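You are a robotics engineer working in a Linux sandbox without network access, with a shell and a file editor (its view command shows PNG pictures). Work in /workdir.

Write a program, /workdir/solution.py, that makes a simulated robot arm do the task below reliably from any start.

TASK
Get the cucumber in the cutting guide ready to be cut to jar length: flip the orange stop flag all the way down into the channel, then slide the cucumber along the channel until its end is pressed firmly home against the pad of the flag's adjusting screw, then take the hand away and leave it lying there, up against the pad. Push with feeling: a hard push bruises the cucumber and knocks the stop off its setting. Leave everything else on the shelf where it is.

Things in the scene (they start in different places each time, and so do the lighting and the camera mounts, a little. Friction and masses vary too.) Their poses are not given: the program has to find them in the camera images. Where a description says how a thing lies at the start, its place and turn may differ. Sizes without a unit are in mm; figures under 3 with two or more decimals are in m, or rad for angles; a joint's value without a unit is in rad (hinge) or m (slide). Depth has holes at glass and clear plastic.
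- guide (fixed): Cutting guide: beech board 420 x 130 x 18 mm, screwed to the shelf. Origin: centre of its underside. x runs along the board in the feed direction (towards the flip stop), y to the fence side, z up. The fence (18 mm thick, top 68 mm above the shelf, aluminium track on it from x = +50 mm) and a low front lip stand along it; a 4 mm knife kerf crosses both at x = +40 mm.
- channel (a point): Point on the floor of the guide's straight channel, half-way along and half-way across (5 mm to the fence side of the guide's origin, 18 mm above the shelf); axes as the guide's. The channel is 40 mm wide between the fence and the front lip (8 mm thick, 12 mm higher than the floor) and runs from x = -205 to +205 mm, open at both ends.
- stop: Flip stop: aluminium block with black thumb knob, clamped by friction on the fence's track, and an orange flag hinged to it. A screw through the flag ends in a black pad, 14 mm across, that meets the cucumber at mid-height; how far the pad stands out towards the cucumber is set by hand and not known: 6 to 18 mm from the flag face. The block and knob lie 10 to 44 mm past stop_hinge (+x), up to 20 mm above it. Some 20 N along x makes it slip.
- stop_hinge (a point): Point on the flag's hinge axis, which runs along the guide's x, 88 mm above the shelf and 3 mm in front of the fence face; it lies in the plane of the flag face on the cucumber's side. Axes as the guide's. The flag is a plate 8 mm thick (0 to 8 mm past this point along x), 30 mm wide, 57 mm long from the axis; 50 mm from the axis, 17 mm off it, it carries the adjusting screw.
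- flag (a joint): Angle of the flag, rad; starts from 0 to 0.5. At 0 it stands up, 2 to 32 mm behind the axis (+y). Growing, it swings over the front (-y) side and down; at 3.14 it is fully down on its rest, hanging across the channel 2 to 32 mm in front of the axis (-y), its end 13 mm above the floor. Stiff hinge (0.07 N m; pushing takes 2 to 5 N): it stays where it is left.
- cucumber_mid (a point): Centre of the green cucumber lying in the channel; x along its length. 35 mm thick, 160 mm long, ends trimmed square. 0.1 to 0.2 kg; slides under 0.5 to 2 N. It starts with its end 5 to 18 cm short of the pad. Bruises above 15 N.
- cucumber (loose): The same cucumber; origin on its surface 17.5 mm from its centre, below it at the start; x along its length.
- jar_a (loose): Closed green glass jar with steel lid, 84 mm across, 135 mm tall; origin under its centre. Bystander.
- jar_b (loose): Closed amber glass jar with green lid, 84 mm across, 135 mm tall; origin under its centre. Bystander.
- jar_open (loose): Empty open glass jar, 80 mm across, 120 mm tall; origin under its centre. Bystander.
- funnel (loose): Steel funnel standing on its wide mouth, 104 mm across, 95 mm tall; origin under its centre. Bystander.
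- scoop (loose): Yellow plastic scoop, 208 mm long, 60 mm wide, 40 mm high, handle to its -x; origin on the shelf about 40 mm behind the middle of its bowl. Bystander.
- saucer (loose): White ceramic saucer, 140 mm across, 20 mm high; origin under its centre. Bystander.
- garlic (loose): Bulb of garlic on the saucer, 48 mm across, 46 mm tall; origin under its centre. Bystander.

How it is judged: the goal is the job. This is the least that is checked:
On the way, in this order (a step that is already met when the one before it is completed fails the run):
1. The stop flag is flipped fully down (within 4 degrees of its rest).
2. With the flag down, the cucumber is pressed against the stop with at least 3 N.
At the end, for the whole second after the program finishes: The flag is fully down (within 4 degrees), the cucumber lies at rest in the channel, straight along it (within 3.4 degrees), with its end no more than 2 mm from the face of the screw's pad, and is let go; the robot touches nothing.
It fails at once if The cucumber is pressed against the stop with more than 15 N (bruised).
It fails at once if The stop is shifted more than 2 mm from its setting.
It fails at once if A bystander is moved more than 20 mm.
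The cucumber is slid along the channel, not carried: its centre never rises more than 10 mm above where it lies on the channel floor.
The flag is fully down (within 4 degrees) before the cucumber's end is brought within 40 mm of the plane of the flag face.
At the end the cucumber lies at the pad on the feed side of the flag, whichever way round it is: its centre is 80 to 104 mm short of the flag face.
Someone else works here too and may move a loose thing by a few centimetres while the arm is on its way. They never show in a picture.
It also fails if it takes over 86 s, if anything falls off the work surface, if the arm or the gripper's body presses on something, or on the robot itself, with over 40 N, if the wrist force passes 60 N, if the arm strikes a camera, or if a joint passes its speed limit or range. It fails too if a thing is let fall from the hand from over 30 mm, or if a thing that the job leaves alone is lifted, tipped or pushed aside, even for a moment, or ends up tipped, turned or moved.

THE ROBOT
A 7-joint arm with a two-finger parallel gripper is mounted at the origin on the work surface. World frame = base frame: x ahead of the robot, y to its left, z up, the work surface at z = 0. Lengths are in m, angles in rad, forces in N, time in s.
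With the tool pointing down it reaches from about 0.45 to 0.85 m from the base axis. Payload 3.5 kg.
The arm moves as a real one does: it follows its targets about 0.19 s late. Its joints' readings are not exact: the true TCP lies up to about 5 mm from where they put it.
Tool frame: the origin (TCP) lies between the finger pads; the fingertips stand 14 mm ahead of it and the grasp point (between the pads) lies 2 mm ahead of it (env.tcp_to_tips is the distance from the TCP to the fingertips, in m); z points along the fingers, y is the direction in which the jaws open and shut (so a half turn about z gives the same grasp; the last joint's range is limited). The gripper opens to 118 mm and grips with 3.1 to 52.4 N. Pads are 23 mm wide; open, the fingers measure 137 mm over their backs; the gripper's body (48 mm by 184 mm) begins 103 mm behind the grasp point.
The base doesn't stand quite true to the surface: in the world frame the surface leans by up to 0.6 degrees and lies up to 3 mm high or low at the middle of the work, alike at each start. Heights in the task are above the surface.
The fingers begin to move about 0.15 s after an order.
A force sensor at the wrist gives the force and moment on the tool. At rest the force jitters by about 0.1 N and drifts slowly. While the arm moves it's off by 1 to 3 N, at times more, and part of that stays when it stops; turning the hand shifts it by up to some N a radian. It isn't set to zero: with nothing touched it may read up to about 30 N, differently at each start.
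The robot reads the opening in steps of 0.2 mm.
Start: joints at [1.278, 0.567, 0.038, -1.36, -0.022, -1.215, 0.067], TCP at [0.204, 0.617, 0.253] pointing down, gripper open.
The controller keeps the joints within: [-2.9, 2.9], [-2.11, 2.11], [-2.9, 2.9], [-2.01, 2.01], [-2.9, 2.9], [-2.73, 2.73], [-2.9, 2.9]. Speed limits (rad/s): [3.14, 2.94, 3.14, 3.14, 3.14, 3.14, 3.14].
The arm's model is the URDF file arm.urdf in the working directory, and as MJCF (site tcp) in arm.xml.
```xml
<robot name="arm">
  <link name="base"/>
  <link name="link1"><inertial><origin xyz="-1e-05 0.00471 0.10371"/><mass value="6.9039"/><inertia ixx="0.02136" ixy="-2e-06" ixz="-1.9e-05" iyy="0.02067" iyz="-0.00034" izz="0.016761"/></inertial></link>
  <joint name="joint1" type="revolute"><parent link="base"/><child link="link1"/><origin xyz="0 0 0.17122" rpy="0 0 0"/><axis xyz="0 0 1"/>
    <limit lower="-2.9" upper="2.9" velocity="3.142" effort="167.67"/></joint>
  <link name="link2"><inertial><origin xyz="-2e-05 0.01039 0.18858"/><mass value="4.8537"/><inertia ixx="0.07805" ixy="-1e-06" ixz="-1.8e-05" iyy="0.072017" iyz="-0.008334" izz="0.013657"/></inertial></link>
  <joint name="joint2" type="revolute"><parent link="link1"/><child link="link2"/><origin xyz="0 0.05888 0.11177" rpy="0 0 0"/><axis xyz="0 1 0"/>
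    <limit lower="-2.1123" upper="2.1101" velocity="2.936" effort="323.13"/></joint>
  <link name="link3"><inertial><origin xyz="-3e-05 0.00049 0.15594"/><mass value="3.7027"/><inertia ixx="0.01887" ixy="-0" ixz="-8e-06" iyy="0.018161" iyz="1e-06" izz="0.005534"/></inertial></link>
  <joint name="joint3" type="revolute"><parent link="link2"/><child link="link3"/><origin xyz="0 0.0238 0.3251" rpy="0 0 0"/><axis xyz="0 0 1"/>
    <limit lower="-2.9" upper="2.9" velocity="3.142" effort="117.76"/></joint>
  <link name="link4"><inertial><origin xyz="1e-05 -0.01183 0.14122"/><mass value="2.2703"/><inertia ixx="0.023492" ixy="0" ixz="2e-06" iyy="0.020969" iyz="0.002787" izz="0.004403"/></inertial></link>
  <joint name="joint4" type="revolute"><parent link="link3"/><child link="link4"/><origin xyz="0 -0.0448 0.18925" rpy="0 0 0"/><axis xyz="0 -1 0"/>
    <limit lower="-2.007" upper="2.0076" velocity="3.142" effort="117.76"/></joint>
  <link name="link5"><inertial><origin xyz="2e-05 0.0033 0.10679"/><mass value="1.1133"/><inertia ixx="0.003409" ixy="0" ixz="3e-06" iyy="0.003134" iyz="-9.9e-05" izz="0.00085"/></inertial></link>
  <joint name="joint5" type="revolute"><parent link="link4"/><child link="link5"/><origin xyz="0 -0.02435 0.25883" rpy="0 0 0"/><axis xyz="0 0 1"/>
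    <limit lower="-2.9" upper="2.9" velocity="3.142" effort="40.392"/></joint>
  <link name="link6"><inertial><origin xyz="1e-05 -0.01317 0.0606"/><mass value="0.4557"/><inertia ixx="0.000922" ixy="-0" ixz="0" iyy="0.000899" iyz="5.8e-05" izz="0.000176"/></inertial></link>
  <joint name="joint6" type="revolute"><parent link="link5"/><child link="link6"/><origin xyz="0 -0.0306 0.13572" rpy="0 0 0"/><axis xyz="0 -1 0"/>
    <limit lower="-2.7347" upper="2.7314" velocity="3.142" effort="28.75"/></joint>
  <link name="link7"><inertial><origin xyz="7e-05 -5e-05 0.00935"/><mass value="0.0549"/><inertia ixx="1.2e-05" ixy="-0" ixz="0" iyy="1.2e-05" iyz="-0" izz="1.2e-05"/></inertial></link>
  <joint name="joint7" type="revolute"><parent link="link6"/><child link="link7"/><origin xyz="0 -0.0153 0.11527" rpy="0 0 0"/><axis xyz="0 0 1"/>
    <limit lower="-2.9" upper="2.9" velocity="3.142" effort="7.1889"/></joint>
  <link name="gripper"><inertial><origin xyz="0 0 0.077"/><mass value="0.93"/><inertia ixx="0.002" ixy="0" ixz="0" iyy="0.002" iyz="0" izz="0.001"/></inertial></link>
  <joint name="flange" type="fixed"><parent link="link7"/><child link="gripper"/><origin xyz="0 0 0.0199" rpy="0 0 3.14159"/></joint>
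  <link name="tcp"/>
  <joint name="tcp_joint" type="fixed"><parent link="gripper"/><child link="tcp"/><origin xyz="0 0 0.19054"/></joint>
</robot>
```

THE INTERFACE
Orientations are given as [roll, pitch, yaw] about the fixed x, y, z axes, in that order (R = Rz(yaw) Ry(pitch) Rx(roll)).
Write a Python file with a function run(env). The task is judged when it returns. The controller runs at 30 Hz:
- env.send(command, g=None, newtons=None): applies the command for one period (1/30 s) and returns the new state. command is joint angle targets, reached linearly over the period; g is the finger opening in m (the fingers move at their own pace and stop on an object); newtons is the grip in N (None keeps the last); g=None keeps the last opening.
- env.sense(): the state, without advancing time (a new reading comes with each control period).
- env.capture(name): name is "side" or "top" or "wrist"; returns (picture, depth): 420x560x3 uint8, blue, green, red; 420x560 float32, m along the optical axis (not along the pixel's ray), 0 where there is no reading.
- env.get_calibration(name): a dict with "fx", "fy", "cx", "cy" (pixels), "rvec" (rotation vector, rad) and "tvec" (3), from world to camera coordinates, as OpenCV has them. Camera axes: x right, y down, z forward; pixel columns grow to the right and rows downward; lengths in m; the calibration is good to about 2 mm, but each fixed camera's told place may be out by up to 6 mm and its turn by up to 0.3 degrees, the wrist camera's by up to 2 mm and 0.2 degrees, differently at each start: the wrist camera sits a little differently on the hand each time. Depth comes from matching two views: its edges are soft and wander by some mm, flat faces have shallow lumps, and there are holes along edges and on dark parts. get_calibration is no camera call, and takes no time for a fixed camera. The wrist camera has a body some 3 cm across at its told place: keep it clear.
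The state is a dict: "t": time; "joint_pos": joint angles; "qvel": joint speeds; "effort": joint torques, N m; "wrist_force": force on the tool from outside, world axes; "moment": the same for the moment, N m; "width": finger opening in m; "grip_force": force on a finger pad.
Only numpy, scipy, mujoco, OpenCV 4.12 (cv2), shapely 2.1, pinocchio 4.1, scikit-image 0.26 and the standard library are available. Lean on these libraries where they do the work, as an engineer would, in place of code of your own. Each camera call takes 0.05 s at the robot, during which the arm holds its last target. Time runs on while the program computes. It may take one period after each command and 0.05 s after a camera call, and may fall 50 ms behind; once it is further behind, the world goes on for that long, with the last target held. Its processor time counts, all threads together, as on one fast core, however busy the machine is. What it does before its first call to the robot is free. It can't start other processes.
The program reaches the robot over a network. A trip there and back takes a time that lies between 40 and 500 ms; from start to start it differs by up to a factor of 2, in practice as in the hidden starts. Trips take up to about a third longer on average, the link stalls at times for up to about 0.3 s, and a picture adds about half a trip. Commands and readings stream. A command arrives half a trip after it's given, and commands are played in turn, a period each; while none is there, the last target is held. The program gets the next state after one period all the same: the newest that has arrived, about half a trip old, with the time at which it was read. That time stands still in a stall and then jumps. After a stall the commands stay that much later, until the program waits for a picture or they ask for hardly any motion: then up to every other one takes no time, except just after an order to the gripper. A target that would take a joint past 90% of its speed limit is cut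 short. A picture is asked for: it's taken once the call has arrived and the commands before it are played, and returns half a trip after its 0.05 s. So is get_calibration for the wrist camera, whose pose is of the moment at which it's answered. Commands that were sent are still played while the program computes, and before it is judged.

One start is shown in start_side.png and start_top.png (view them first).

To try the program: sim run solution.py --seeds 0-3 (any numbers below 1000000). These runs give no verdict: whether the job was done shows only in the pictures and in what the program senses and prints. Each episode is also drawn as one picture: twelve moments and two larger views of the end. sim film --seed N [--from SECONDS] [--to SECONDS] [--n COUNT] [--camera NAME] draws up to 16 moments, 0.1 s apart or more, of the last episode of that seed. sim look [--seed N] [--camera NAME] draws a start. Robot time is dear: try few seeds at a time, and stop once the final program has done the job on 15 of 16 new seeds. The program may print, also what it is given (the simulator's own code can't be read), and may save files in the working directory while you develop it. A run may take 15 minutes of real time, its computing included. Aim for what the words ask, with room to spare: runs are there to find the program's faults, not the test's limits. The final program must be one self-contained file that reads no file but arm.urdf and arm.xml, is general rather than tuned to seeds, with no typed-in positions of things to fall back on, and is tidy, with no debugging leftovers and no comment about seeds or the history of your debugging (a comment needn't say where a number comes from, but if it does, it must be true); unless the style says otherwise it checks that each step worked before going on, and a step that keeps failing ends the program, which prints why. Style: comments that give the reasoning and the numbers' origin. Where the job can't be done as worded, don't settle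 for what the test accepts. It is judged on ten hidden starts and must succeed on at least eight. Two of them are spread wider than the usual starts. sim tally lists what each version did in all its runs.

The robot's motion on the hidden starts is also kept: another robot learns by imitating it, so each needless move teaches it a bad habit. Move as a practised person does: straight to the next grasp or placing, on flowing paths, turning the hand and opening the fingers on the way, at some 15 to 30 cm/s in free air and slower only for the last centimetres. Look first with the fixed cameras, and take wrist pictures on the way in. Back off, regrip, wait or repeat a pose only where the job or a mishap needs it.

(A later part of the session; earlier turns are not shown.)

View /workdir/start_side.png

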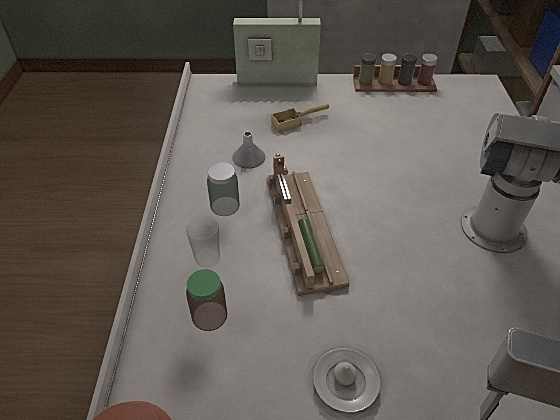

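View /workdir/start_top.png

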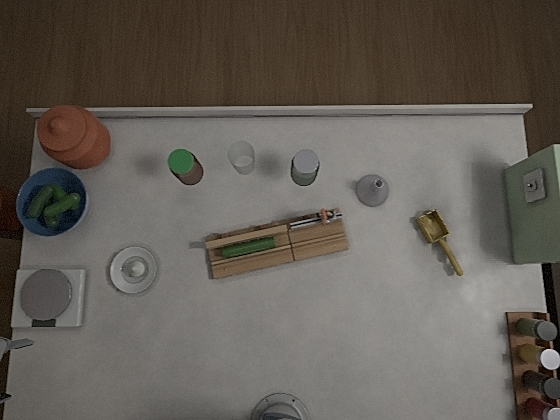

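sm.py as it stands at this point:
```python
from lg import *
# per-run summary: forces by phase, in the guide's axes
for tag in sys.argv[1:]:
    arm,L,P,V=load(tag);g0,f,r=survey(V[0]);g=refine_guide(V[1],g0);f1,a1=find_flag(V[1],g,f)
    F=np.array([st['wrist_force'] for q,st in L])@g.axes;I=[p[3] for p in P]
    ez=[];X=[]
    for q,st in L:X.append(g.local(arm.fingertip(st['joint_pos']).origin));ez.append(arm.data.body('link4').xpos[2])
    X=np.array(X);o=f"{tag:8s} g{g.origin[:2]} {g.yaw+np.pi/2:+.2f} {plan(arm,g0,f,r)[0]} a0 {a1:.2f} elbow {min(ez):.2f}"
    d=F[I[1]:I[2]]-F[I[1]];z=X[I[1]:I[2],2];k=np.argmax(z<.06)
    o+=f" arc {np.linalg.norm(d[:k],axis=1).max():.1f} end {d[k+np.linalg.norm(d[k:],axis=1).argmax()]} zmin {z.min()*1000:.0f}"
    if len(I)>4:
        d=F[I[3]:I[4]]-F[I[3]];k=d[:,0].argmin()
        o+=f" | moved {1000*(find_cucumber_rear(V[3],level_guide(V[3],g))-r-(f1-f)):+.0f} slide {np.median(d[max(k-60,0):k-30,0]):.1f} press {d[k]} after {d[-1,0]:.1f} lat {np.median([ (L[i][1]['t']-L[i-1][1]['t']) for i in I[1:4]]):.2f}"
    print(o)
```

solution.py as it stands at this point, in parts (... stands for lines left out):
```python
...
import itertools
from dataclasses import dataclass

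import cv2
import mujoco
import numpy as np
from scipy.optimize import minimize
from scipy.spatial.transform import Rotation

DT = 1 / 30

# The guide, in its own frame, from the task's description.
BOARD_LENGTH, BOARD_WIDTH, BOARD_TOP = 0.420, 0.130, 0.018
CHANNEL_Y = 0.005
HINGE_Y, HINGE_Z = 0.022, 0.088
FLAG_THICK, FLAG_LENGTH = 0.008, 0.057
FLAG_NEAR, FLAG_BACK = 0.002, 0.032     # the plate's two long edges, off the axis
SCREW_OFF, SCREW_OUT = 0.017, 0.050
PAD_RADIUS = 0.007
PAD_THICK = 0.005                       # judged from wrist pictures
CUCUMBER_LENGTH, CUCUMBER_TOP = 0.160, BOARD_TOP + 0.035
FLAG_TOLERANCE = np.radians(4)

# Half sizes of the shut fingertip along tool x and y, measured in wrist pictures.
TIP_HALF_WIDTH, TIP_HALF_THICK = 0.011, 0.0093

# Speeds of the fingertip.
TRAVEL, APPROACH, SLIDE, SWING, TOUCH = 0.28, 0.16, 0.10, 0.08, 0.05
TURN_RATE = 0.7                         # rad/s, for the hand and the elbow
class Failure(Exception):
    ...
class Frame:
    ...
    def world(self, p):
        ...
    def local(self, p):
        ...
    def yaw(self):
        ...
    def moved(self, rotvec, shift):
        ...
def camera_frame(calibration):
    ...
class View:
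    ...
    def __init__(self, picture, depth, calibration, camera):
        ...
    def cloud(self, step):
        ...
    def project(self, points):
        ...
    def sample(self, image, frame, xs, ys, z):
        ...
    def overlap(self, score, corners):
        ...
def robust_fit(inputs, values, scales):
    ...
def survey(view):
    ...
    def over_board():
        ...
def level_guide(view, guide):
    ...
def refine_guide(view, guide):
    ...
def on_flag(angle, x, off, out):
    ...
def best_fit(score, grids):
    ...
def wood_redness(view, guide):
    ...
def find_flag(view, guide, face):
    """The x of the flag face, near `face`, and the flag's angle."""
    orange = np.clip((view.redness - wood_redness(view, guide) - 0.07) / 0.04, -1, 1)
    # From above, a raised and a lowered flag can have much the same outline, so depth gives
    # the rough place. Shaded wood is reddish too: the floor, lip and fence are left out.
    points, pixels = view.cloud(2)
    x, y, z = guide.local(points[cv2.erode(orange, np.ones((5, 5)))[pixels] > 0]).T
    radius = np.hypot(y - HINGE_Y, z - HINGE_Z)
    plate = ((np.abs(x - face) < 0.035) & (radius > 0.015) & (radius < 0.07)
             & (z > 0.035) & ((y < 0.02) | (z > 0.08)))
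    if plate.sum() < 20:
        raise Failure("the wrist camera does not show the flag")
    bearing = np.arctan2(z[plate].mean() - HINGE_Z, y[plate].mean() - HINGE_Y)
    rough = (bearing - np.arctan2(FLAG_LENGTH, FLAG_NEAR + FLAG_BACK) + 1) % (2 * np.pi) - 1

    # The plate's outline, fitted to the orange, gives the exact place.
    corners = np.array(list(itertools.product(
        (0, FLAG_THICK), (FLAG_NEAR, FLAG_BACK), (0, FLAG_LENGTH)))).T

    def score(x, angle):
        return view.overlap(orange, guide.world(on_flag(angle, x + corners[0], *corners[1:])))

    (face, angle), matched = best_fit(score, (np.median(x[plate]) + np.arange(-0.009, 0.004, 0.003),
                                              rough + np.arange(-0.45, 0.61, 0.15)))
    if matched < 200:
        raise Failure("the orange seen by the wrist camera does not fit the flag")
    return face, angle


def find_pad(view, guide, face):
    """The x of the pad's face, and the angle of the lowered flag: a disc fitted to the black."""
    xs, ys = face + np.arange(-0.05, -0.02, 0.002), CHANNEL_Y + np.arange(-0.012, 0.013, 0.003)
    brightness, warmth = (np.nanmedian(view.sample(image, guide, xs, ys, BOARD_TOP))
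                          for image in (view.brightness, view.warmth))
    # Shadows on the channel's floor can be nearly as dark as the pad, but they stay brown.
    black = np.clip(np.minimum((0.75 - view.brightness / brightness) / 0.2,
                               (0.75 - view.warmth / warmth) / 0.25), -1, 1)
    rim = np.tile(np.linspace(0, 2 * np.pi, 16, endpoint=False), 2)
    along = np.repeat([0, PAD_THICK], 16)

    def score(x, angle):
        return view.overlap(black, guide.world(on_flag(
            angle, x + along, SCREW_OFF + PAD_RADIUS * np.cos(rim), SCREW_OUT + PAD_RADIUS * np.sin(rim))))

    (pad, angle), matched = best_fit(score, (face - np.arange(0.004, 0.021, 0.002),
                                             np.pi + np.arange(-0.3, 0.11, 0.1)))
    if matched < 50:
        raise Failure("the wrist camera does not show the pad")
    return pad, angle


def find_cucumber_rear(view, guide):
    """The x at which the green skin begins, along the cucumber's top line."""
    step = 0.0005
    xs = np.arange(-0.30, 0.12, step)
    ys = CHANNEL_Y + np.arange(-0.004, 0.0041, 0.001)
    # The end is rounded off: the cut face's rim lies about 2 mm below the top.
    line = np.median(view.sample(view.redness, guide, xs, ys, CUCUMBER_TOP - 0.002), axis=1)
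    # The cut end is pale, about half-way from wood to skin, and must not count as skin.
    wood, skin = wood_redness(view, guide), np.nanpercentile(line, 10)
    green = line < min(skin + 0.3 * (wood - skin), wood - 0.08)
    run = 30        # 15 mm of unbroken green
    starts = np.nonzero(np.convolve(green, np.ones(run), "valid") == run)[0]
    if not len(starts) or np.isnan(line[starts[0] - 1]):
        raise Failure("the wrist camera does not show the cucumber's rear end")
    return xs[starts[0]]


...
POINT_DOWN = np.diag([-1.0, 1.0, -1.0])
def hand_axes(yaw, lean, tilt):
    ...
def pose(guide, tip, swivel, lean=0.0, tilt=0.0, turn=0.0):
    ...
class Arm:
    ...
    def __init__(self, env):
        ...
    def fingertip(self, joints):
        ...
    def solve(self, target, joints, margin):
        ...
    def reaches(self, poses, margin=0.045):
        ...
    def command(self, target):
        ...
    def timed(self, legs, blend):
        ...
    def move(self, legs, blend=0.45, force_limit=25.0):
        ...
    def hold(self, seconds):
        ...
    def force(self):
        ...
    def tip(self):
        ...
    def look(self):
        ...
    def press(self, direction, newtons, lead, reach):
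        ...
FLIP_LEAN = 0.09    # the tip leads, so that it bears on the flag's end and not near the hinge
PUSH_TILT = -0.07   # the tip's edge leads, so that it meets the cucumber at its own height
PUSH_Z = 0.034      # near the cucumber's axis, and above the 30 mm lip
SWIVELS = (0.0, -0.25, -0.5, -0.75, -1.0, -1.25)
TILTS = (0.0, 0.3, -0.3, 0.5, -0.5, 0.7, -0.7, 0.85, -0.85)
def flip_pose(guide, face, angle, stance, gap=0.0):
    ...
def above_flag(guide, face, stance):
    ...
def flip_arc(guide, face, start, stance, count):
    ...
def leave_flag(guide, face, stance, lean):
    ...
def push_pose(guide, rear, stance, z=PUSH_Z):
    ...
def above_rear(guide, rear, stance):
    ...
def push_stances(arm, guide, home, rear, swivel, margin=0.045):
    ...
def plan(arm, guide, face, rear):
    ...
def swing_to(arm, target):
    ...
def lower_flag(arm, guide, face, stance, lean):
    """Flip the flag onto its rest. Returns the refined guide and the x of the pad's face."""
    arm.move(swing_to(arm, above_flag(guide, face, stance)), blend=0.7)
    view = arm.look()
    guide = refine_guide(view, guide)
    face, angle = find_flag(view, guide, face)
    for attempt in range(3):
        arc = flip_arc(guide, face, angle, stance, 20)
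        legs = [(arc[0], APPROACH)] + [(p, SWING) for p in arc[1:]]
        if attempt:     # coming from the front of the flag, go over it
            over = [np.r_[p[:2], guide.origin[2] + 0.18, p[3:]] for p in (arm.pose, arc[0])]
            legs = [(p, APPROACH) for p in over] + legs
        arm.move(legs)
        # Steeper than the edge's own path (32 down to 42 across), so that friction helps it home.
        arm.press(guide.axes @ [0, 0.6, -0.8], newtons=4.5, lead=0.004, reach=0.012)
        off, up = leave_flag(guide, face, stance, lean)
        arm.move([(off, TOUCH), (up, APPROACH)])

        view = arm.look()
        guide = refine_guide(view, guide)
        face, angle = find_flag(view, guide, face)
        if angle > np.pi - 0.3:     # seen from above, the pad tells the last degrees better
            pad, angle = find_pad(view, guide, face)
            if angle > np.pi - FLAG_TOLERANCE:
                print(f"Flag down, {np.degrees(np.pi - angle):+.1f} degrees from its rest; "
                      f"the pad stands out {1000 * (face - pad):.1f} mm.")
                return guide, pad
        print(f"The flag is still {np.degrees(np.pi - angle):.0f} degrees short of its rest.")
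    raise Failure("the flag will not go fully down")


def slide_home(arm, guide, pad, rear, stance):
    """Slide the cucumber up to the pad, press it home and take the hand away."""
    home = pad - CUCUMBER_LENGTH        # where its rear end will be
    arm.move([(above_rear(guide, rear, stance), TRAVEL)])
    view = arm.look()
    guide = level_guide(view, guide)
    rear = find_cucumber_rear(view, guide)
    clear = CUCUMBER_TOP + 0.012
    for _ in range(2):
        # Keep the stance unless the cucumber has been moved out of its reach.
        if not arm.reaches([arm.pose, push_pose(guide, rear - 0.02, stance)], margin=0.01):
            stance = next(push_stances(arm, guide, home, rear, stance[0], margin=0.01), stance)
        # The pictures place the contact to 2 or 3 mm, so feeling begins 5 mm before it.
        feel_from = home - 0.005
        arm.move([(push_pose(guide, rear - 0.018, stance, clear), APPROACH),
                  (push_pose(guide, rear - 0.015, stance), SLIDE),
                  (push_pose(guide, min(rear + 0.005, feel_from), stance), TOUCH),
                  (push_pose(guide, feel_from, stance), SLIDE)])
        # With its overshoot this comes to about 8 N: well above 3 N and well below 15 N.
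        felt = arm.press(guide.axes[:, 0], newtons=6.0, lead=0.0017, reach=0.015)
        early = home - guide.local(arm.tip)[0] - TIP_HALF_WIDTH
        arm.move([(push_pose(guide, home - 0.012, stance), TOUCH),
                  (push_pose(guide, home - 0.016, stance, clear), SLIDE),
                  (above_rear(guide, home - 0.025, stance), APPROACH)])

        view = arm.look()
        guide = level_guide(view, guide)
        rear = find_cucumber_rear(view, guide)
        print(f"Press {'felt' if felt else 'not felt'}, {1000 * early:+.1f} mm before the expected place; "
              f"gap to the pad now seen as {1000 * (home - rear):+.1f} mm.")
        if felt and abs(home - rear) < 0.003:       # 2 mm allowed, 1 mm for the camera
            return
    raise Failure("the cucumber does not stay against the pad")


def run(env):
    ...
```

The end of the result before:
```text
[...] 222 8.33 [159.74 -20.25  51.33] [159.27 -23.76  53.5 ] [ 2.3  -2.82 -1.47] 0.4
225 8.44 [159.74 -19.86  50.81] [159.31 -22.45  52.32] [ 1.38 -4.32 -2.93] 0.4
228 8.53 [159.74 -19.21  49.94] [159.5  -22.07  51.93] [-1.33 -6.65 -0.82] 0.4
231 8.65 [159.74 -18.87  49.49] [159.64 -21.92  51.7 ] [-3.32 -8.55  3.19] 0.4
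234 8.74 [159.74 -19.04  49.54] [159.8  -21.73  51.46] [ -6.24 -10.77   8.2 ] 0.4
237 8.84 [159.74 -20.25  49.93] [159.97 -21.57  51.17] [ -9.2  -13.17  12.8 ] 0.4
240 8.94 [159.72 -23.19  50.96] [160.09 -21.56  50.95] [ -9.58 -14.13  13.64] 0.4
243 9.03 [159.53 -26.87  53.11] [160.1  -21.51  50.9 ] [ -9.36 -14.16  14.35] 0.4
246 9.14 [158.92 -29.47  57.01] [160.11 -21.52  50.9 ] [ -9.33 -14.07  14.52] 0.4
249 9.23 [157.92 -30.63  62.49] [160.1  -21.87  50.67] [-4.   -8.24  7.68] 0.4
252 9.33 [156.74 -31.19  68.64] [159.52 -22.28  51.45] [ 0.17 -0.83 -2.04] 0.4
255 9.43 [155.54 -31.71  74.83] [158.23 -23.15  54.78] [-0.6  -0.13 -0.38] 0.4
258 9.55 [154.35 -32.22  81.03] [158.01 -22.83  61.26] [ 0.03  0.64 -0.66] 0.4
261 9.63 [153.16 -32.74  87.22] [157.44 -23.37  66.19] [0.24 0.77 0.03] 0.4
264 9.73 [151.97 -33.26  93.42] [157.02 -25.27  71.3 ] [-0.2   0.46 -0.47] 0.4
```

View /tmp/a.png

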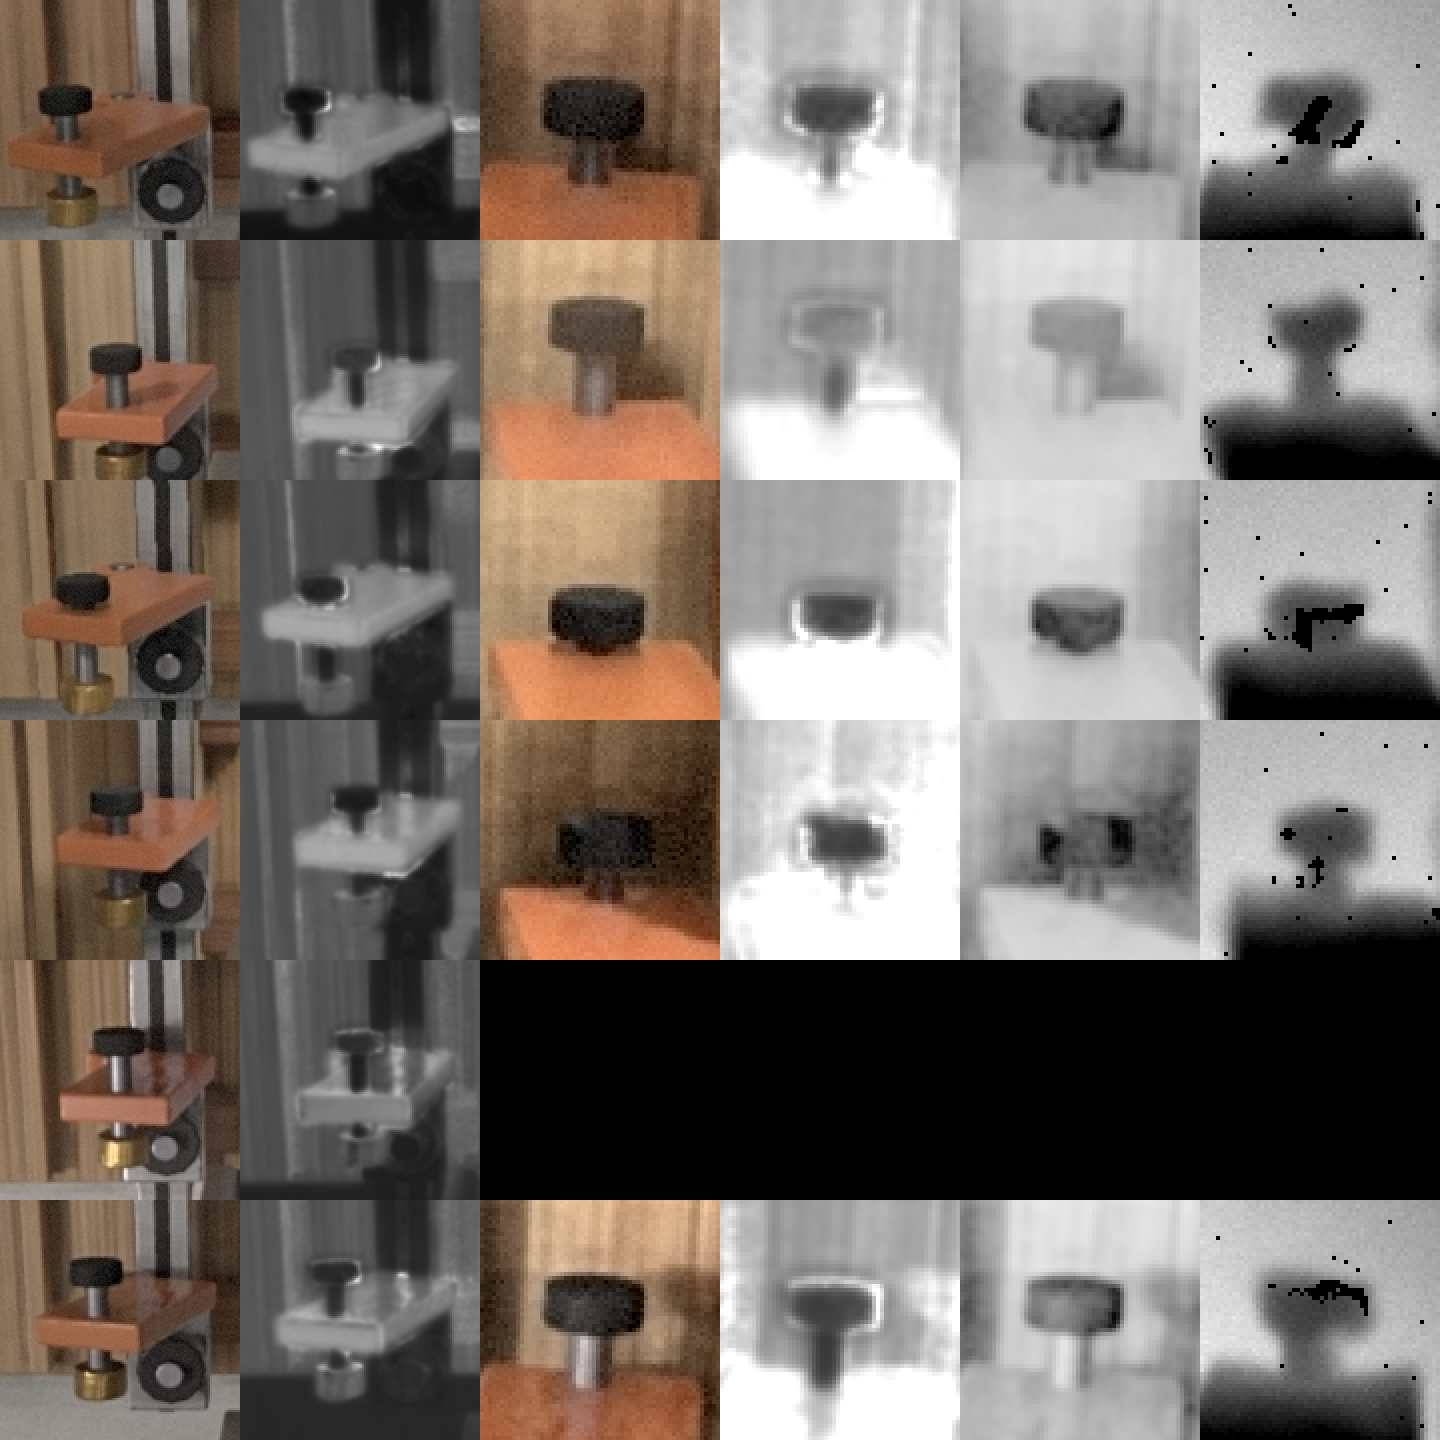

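```bash
cd /workdir; python - <<'E'
s=open('solution.py').read()
a=s.index("    orange = np.clip((view.redness - wood_redness");b=s.index("    corners = np.array(list(")
s=s[:a]+'''    # From above, a raised and a lowered flag can have much the same outline, so depth gives
    # the rough place. Shaded wood is reddish too: the floor, lip and fence are left out.
    wood = wood_redness(view, guide)
    points, pixels = view.cloud(2)
    x, y, z = guide.local(points).T
    radius = np.hypot(y - HINGE_Y, z - HINGE_Z)
    plate = ((view.redness[pixels] > wood + 0.03) & (np.abs(x - face) < 0.035)
             & (radius > 0.015) & (radius < 0.07) & (z > 0.035) & ((y < 0.02) | (z > 0.08)))
    if plate.sum() < 50:
        raise Failure("the wrist camera does not show the flag")
    bearing = np.arctan2(np.median(z[plate]) - HINGE_Z, np.median(y[plate]) - HINGE_Y)
    rough = (bearing - np.arctan2(FLAG_LENGTH, FLAG_NEAR + FLAG_BACK) + 1) % (2 * np.pi) - 1

    # The plate's outline, fitted to the orange, gives the exact place. Glare can wash the
    # orange out, so it is judged against the flag's own colour in this picture.
    contrast = np.median(view.redness[pixels][plate]) - wood
    orange = np.clip(4 * ((view.redness - wood) / contrast - 0.5), -1, 1)
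'''+s[b:]
a=s.index('    """The x of the pad\'s face');b=s.index("    rim = np.tile")
s=s[:a]+'''    """The x of the pad's face, and the angle of the lowered flag, from the pad's outline."""
    # The Laplacian summed over an outline is the step in brightness across it, so this seeks
    # a sharp dark disc, in light or in shade. Depth rules out shadows lying on the floor.
    black = cv2.Laplacian(cv2.GaussianBlur(np.log(view.brightness + 10), (0, 0), 0.8), cv2.CV_32F)
    points, pixels = view.cloud(1)
    black[pixels] -= 0.05 * (guide.local(points)[:, 2] < BOARD_TOP + 0.005)
'''+s[b:]
s=s.replace('''(face - np.arange(0.004, 0.021, 0.002),
                                             np.pi + np.arange(-0.3, 0.11, 0.1)))
    if matched < 50:''','''(face - np.arange(0.004, 0.0201, 0.001),
                                             np.pi + np.arange(-0.3, 0.11, 0.04)))
    print("pad score", matched)
    if matched < 2:''')
s=s.replace('''    # The end is rounded off: the cut face's rim lies about 2 mm below the top.
''','').replace("CUCUMBER_TOP - 0.002","CUCUMBER_TOP")
s=s.replace('''    if matched < 200:''','''    print("flag score", matched, rough, angle, contrast, plate.sum())
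    if matched < 200:''')
open('solution.py','w').write(s)
E
time python ov.py 4.313 1.250 -0.322 3.922 -9.750 -4.361
```

View /tmp/a.png

```text
flag score 1660.429612992324 0.51230029258143 0.4727821985186248 0.08493857 575
flag score 2943.6842065376395 2.891852561722372 3.1043088357549644 0.11960396 604
pad score 14.812454210715504
4.313 [147.93   0.47 146.53   3.1  134.21   1.4   -3.29]
flag score 1655.3157852369197 0.3676224618519399 0.2617385774220081 0.10954486 623
flag score 2594.117431663064 2.8012628542277263 3.1447853365930953 0.13634866 523
pad score 8.652699253090894
1.250 [136.28   0.26 135.71   3.14 120.11   1.03  -0.39]
flag score 1735.68187074895 0.4577334610450432 0.39012527146221837 0.103455506 565
flag score 2780.4091510431435 2.896889938891756 3.1976352353700266 0.13343427 569
pad score 15.00027639538634
-0.322 [138.9    0.39 137.98   3.2  129.6    0.51  -1.4 ]
flag score 1551.3284507765488 0.3288814605967769 0.2236539752976664 0.11167991 492
flag score 2784.7295198772467 2.8618889234003557 3.15717821335168 0.14298975 513
pad score 8.809219376158481
3.922 [111.61   0.22 110.52   3.16  99.77  -0.5    0.27]
flag score 796.2514109775132 0.3784569851181454 0.28373539066528763 0.07881446 395
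-9.750 [139.17   0.28]
flag score 1569.9845073690603 0.4184434649893769 0.3351247188994414 0.085355796 570
flag score 2910.487720359073 2.863517844567502 3.1426712869503137 0.15106754 619
pad score 21.29907723314622
-4.361 [150.66   0.34 148.95   3.14 135.79   1.66  -2.21]

real	0m1.093s
user	0m3.511s
sys	0m0.104s
```

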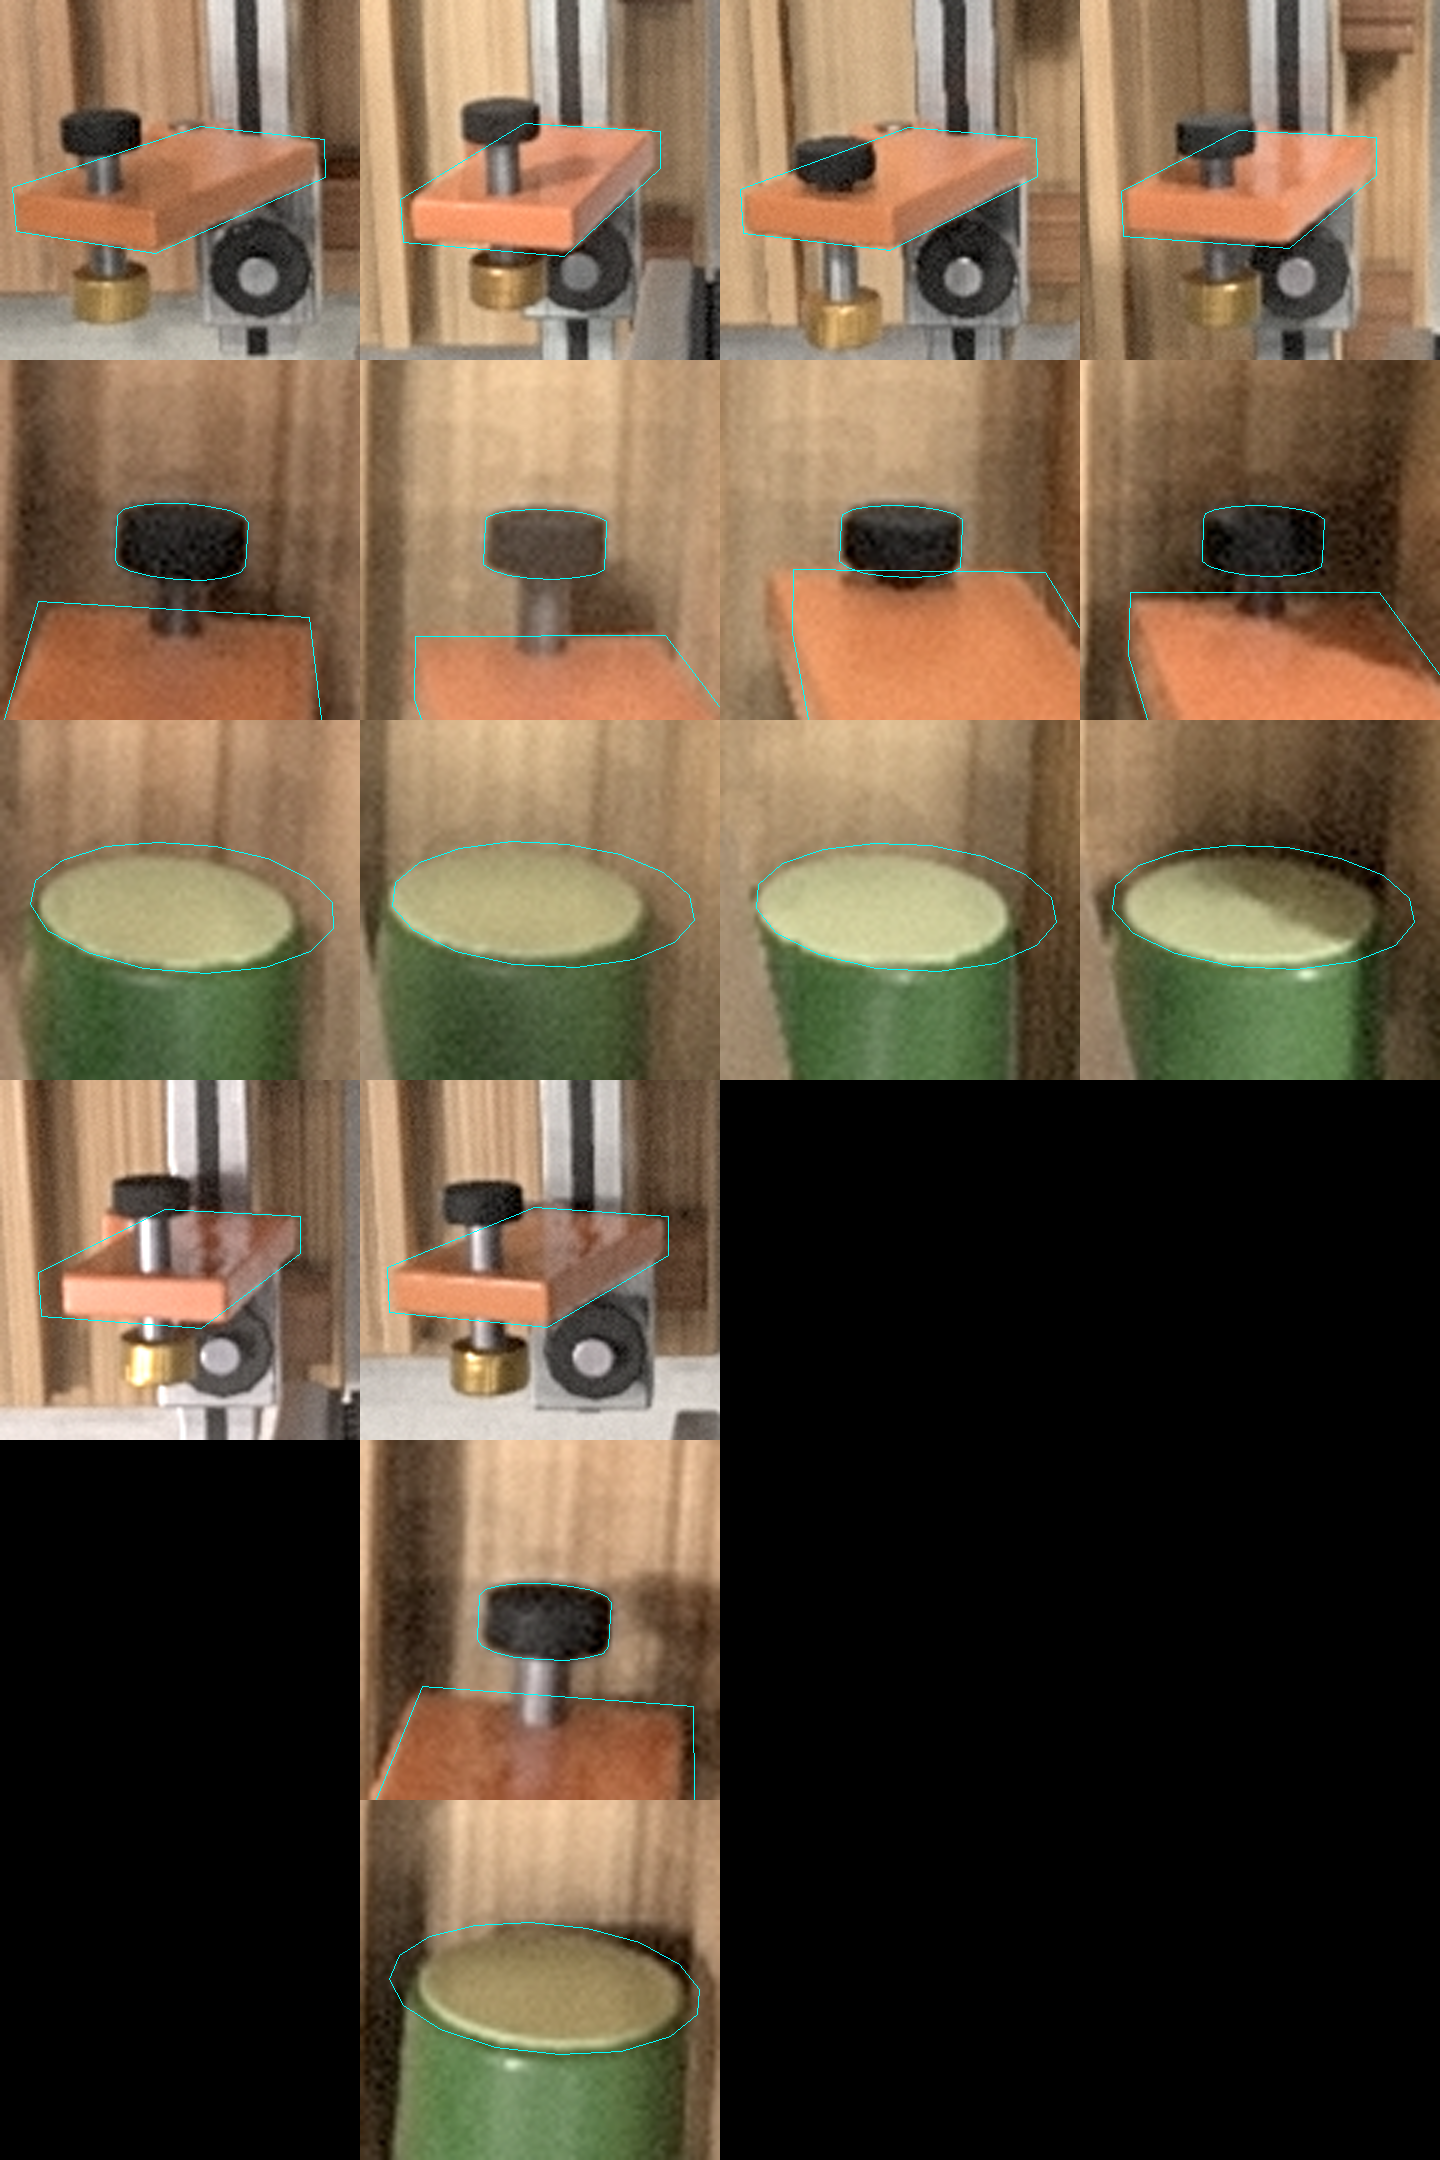

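```bash
cd /workdir; python - <<'E'
s=open('solution.py').read()
s=s.replace('''    points, pixels = view.cloud(2)
    x, y, z = guide.local(points).T
    radius = np.hypot(y - HINGE_Y, z - HINGE_Z)
    plate = ((view.redness[pixels] > wood + 0.03) & (np.abs(x - face) < 0.035)
             & (radius > 0.015) & (radius < 0.07) & (z > 0.035) & ((y < 0.02) | (z > 0.08)))
    if plate.sum() < 50:''','''    points, pixels = view.cloud(1)
    x, y, z = guide.local(points).T
    radius = np.hypot(y - HINGE_Y, z - HINGE_Z)
    swept = (np.abs(x - face) < 0.035) & (radius < 0.07) & (z > 0.032) & ((y < 0.02) | (z > 0.08))
    plate = swept & (radius > 0.015) & (view.redness[pixels] > wood + 0.03)
    if plate.sum() < 200:''')
s=s.replace('''    # The plate's outline, fitted to the orange, gives the exact place. Glare can wash the
    # orange out, so it is judged against the flag's own colour in this picture.''','''    # The plate's outline gives the exact place. Glare can wash the orange out, so it is
    # judged against the flag's own colour in this picture, and depth gets an equal vote.''')
s=s.replace('''- 0.5), -1, 1)
''','''- 0.5), -1, 1)
    orange[pixels] += np.where(swept, 1, -1)
''')
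s=s.replace("if matched < 200:","if matched < 500:")
s=s.replace("newtons=4.5, lead=0.004, reach=0.012","newtons=3.5, lead=0.003, reach=0.012")
s=s.replace('''        early = home - guide.local(arm.tip)[0] - TIP_HALF_WIDTH
''','''        pressed = guide.local(arm.tip)[0] + TIP_HALF_WIDTH
''')
a=s.index('''        print(f"Press {'felt' ''');b=s.index('    raise Failure("the cucumber does not stay')
s=s[:a]+'''        print(f"Press {'felt' if felt else 'not felt'} at {1000 * (pressed - home):+.1f} mm from the "
              f"expected place; the cucumber now lies at {1000 * (rear - home):+.1f} mm.")
        # Sight and touch each place the pad to about 2 mm. Touch must roughly agree with sight
        # (else something else was felt), and the cucumber must not lie short of both.
        if felt and pressed > home - 0.005 and rear > min(home, pressed) - 0.0025:
            return
'''+s[b:]
s=s.replace('''DT = 1 / 30
''','''cv2.setNumThreads(1)    # the pictures are small, and every thread's time counts

DT = 1 / 30
''')
open('solution.py','w').write(s)
E
python ov.py 4.313 1.250 -0.322 3.922 -9.750 -4.361; sed -i '/print("pad score"/d;/print("flag score"/d' solution.py
cat solution.py hook.py > dev.py; sim run dev.py --seeds 4,5,7,11,17,24,35,41 | tee /tmp/o; T=$(awk '/ log /{print $2}' /tmp/o); python sm.py $T; python ov.py $T
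```

View /tmp/a.png

```text
flag score 4207.003338341152 0.5140979120109974 0.47885454386219356 0.084663376 2305
flag score 5872.573960496398 2.906967639160656 3.1098338894372217 0.119500294 2466
pad score 14.813349837131168
4.313 [147.99   0.48 146.87   3.11 134.21   1.41  -3.29]
flag score 3924.0029978382818 0.3690761971710319 0.252115826630413 0.10952689 2505
flag score 5229.671169218829 2.815376329642266 3.1360613825139705 0.13538945 2164
pad score 8.644345356213549
1.250 [136.16   0.25 135.88   3.14 120.09   0.94  -0.41]
flag score 4066.8755961404127 0.45582003452127573 0.3900111243898212 0.103255816 2256
flag score 5330.167739006585 2.9250856586316223 3.149702710709869 0.13356672 2312
pad score 15.001253406674254
-0.322 [138.95   0.39 137.77   3.15 129.6    0.51  -1.4 ]
flag score 3691.6585869807823 0.3272107605929466 0.22461610484076452 0.111144185 2016
flag score 5203.915953011606 2.8781179030381914 3.171373363300489 0.14117026 2118
pad score 8.811073423746755
3.922 [111.51   0.22 111.46   3.17  99.77  -0.5    0.27]
flag score 2744.3066596821245 0.37518556300458084 0.2574803609019196 0.0789267 1588
-9.750 [139.11   0.26]
flag score 3924.0768608453227 0.41736167554602166 0.3484041560147717 0.085796915 2282
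flag score 5944.134444821115 2.8970474676854385 3.1112225884265676 0.14993867 2547
pad score 21.29850455171922
-4.361 [150.68   0.35 149.17   3.11 135.79   1.67  -2.21]
seed 4: ran (20.17 s, 0.13 s of it while the program computed)
  peaks (forces smoothed over 0.04 s; joint_speed as a share of its limit): {'wrist_N': 12.25, 'joint_speed': 0.18}
  printed:
    Flag down, +1.1 degrees from its rest; the pad stands out 15.1 mm.
    Press felt at +1.6 mm from the expected place; the cucumber now lies at +0.4 mm.
    Done: the cucumber lies against the pad.
    log -9.750
seed 5: ran (21.71 s, 0.18 s of it while the program computed)
  peaks (forces smoothed over 0.04 s; joint_speed as a share of its limit): {'wrist_N': 15.1, 'joint_speed': 0.23}
  printed:
    Flag down, +0.6 degrees from its rest; the pad stands out 11.2 mm.
    Press felt at +3.9 mm from the expected place; the cucumber now lies at +2.2 mm.
    Done: the cucumber lies against the pad.
    log 1.920
seed 7: ran (19.57 s, 0.18 s of it while the program computed)
  peaks (forces smoothed over 0.04 s; joint_speed as a share of its limit): {'wrist_N': 15.1, 'joint_speed': 0.22}
  printed:
    Flag down, -0.3 degrees from its rest; the pad stands out 6.7 mm.
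    Press felt at +0.8 mm from the expected place; the cucumber now lies at +0.3 mm.
    Done: the cucumber lies against the pad.
    log 2.324
seed 11: ran (20.37 s, 0.21 s of it while the program computed)
  peaks (forces smoothed over 0.04 s; joint_speed as a share of its limit): {'wrist_N': 15.96, 'joint_speed': 0.3}
  printed:
    Flag down, +0.3 degrees from its rest; the pad stands out 6.7 mm.
    Press felt at +1.1 mm from the expected place; the cucumber now lies at +2.3 mm.
    Done: the cucumber lies against the pad.
    log -6.496
seed 17: ran (20.82 s, 0.12 s of it while the program computed)
  peaks (forces smoothed over 0.04 s; joint_speed as a share of its limit): {'wrist_N': 12.53, 'joint_speed': 0.54}
  printed:
    Flag down, +1.7 degrees from its rest; the pad stands out 10.4 mm.
    Press felt at +1.7 mm from the expected place; the cucumber now lies at -1.1 mm.
    Done: the cucumber lies against the pad.
    log 10.901
seed 24: ran (21.32 s, 0.12 s of it while the program computed)
  peaks (forces smoothed over 0.04 s; joint_speed as a share of its limit): {'wrist_N': 10.24, 'joint_speed': 0.54}
  printed:
    Flag down, +0.5 degrees from its rest; the pad stands out 16.4 mm.
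    Press felt at +1.4 mm from the expected place; the cucumber now lies at -1.0 mm.
    Done: the cucumber lies against the pad.
    log -1.646
seed 35: ran (19.9 s, 0.06 s of it while the program computed)
  peaks (forces smoothed over 0.04 s; joint_speed as a share of its limit): {'wrist_N': 13.07, 'joint_speed': 0.32}
  printed:
    Flag down, +0.5 degrees from its rest; the pad stands out 11.1 mm.
    Press felt at -0.5 mm from the expected place; the cucumber now lies at -0.4 mm.
    Done: the cucumber lies against the pad.
    log -4.969
seed 41: ran (21.85 s, 0.12 s of it while the program computed)
  peaks (forces smoothed over 0.04 s; joint_speed as a share of its limit): {'wrist_N': 16.88, 'joint_speed': 0.22}
  printed:
    Flag down, -0.4 degrees from its rest; the pad stands out 11.9 mm.
    Press felt at +1.8 mm from the expected place; the cucumber now lies at +0.2 mm.
    Done: the cucumber lies against the pad.
    log -3.918
seed 4 drawn, picture: /workdir/pics/film_31_4.png
seed 5 drawn, picture: /workdir/pics/film_31_5.png
seed 7 drawn, picture: /workdir/pics/film_31_7.png
seed 11 drawn, picture: /workdir/pics/film_31_11.png
seed 17 drawn, picture: /workdir/pics/film_31_17.png
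seed 24 drawn, picture: /workdir/pics/film_31_24.png
seed 35 drawn, picture: /workdir/pics/film_31_35.png
seed 41 drawn, picture: /workdir/pics/film_31_41.png
8 run
-9.750   g[0.61 0.1 ] -0.21 (0.0, 0.0) a0 0.27 elbow 0.61 arc 9.0 end [ 0.93 -9.15  8.36] zmin 41 | moved +0 slide -0.7 press [-8.06 -2.36 -1.14] after -0.1 lat 0.31
1.920    g[ 0.49 -0.01] -0.11 (-0.75, 0.0) a0 0.23 elbow 0.61 arc 8.2 end [ -1.84 -11.49  10.15] zmin 42 | moved -1 slide -1.0 press [-8.22  0.03 -1.04] after -0.0 lat 0.31
2.324    g[0.57 0.04] -0.13 (0.0, 0.0) a0 0.45 elbow 0.67 arc 9.3 end [  0.43 -11.    10.61] zmin 40 | moved -4 slide -0.9 press [-7.94 -0.34 -1.04] after -0.1 lat 0.27
-6.496   g[0.45 0.05] -0.23 (-1.25, -0.5) a0 0.48 elbow 0.45 arc 10.7 end [ -4.2  -11.12  11.38] zmin 49 | moved -1 slide -0.6 press [-7.3  -0.28 -0.66] after -0.2 lat 0.29
10.901   g[ 0.42 -0.09] -0.07 (-0.25, 0.3) a0 0.21 elbow 0.50 arc 5.9 end [-2.07 -9.55  8.29] zmin 45 | moved +1 slide -0.7 press [-9.92 -1.14  1.63] after -0.3 lat 0.25
-1.646   g[ 0.42 -0.05] +0.01 (-0.25, 0.3) a0 0.30 elbow 0.49 arc 11.4 end [ 1.02 -7.29  6.23] zmin 43 | moved +3 slide -0.5 press [-9.67 -0.29  1.38] after 0.1 lat 0.31
-4.969   g[ 0.55 -0.08] +0.23 (0.0, 0.0) a0 0.05 elbow 0.66 arc 3.5 end [-2.17 -9.88  9.28] zmin 42 | moved -0 slide -0.9 press [-8.01  0.32  2.45] after -0.2 lat 0.27
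-3.918   g[ 0.59 -0.04] +0.17 (0.0, 0.0) a0 0.19 elbow 0.65 arc 3.4 end [  0.66 -12.53  10.98] zmin 41 | moved -0 slide -0.8 press [-8.42 -0.35  1.47] after -0.2 lat 0.33
-9.750 [138.79   0.27 137.69   3.11 122.46   0.95  -0.54]
1.920 [113.56   0.23 112.97   3.14 101.74   0.62  -2.26]
2.324 [126.28   0.45 125.41   3.16 118.68  -0.32  -0.32]
-6.496 [121.4    0.48 120.39   3.11 113.68   0.27  -2.32]
10.901 [123.99   0.21 124.45   3.08 114.13   1.71   1.13]
-1.646 [140.74   0.3  141.91   3.12 125.47   0.54   1.47]
-4.969 [116.91   0.05 116.03   3.15 104.95   0.46   0.45]
-3.918 [153.06   0.19 151.68   3.16 139.74  -0.35  -0.26]
```

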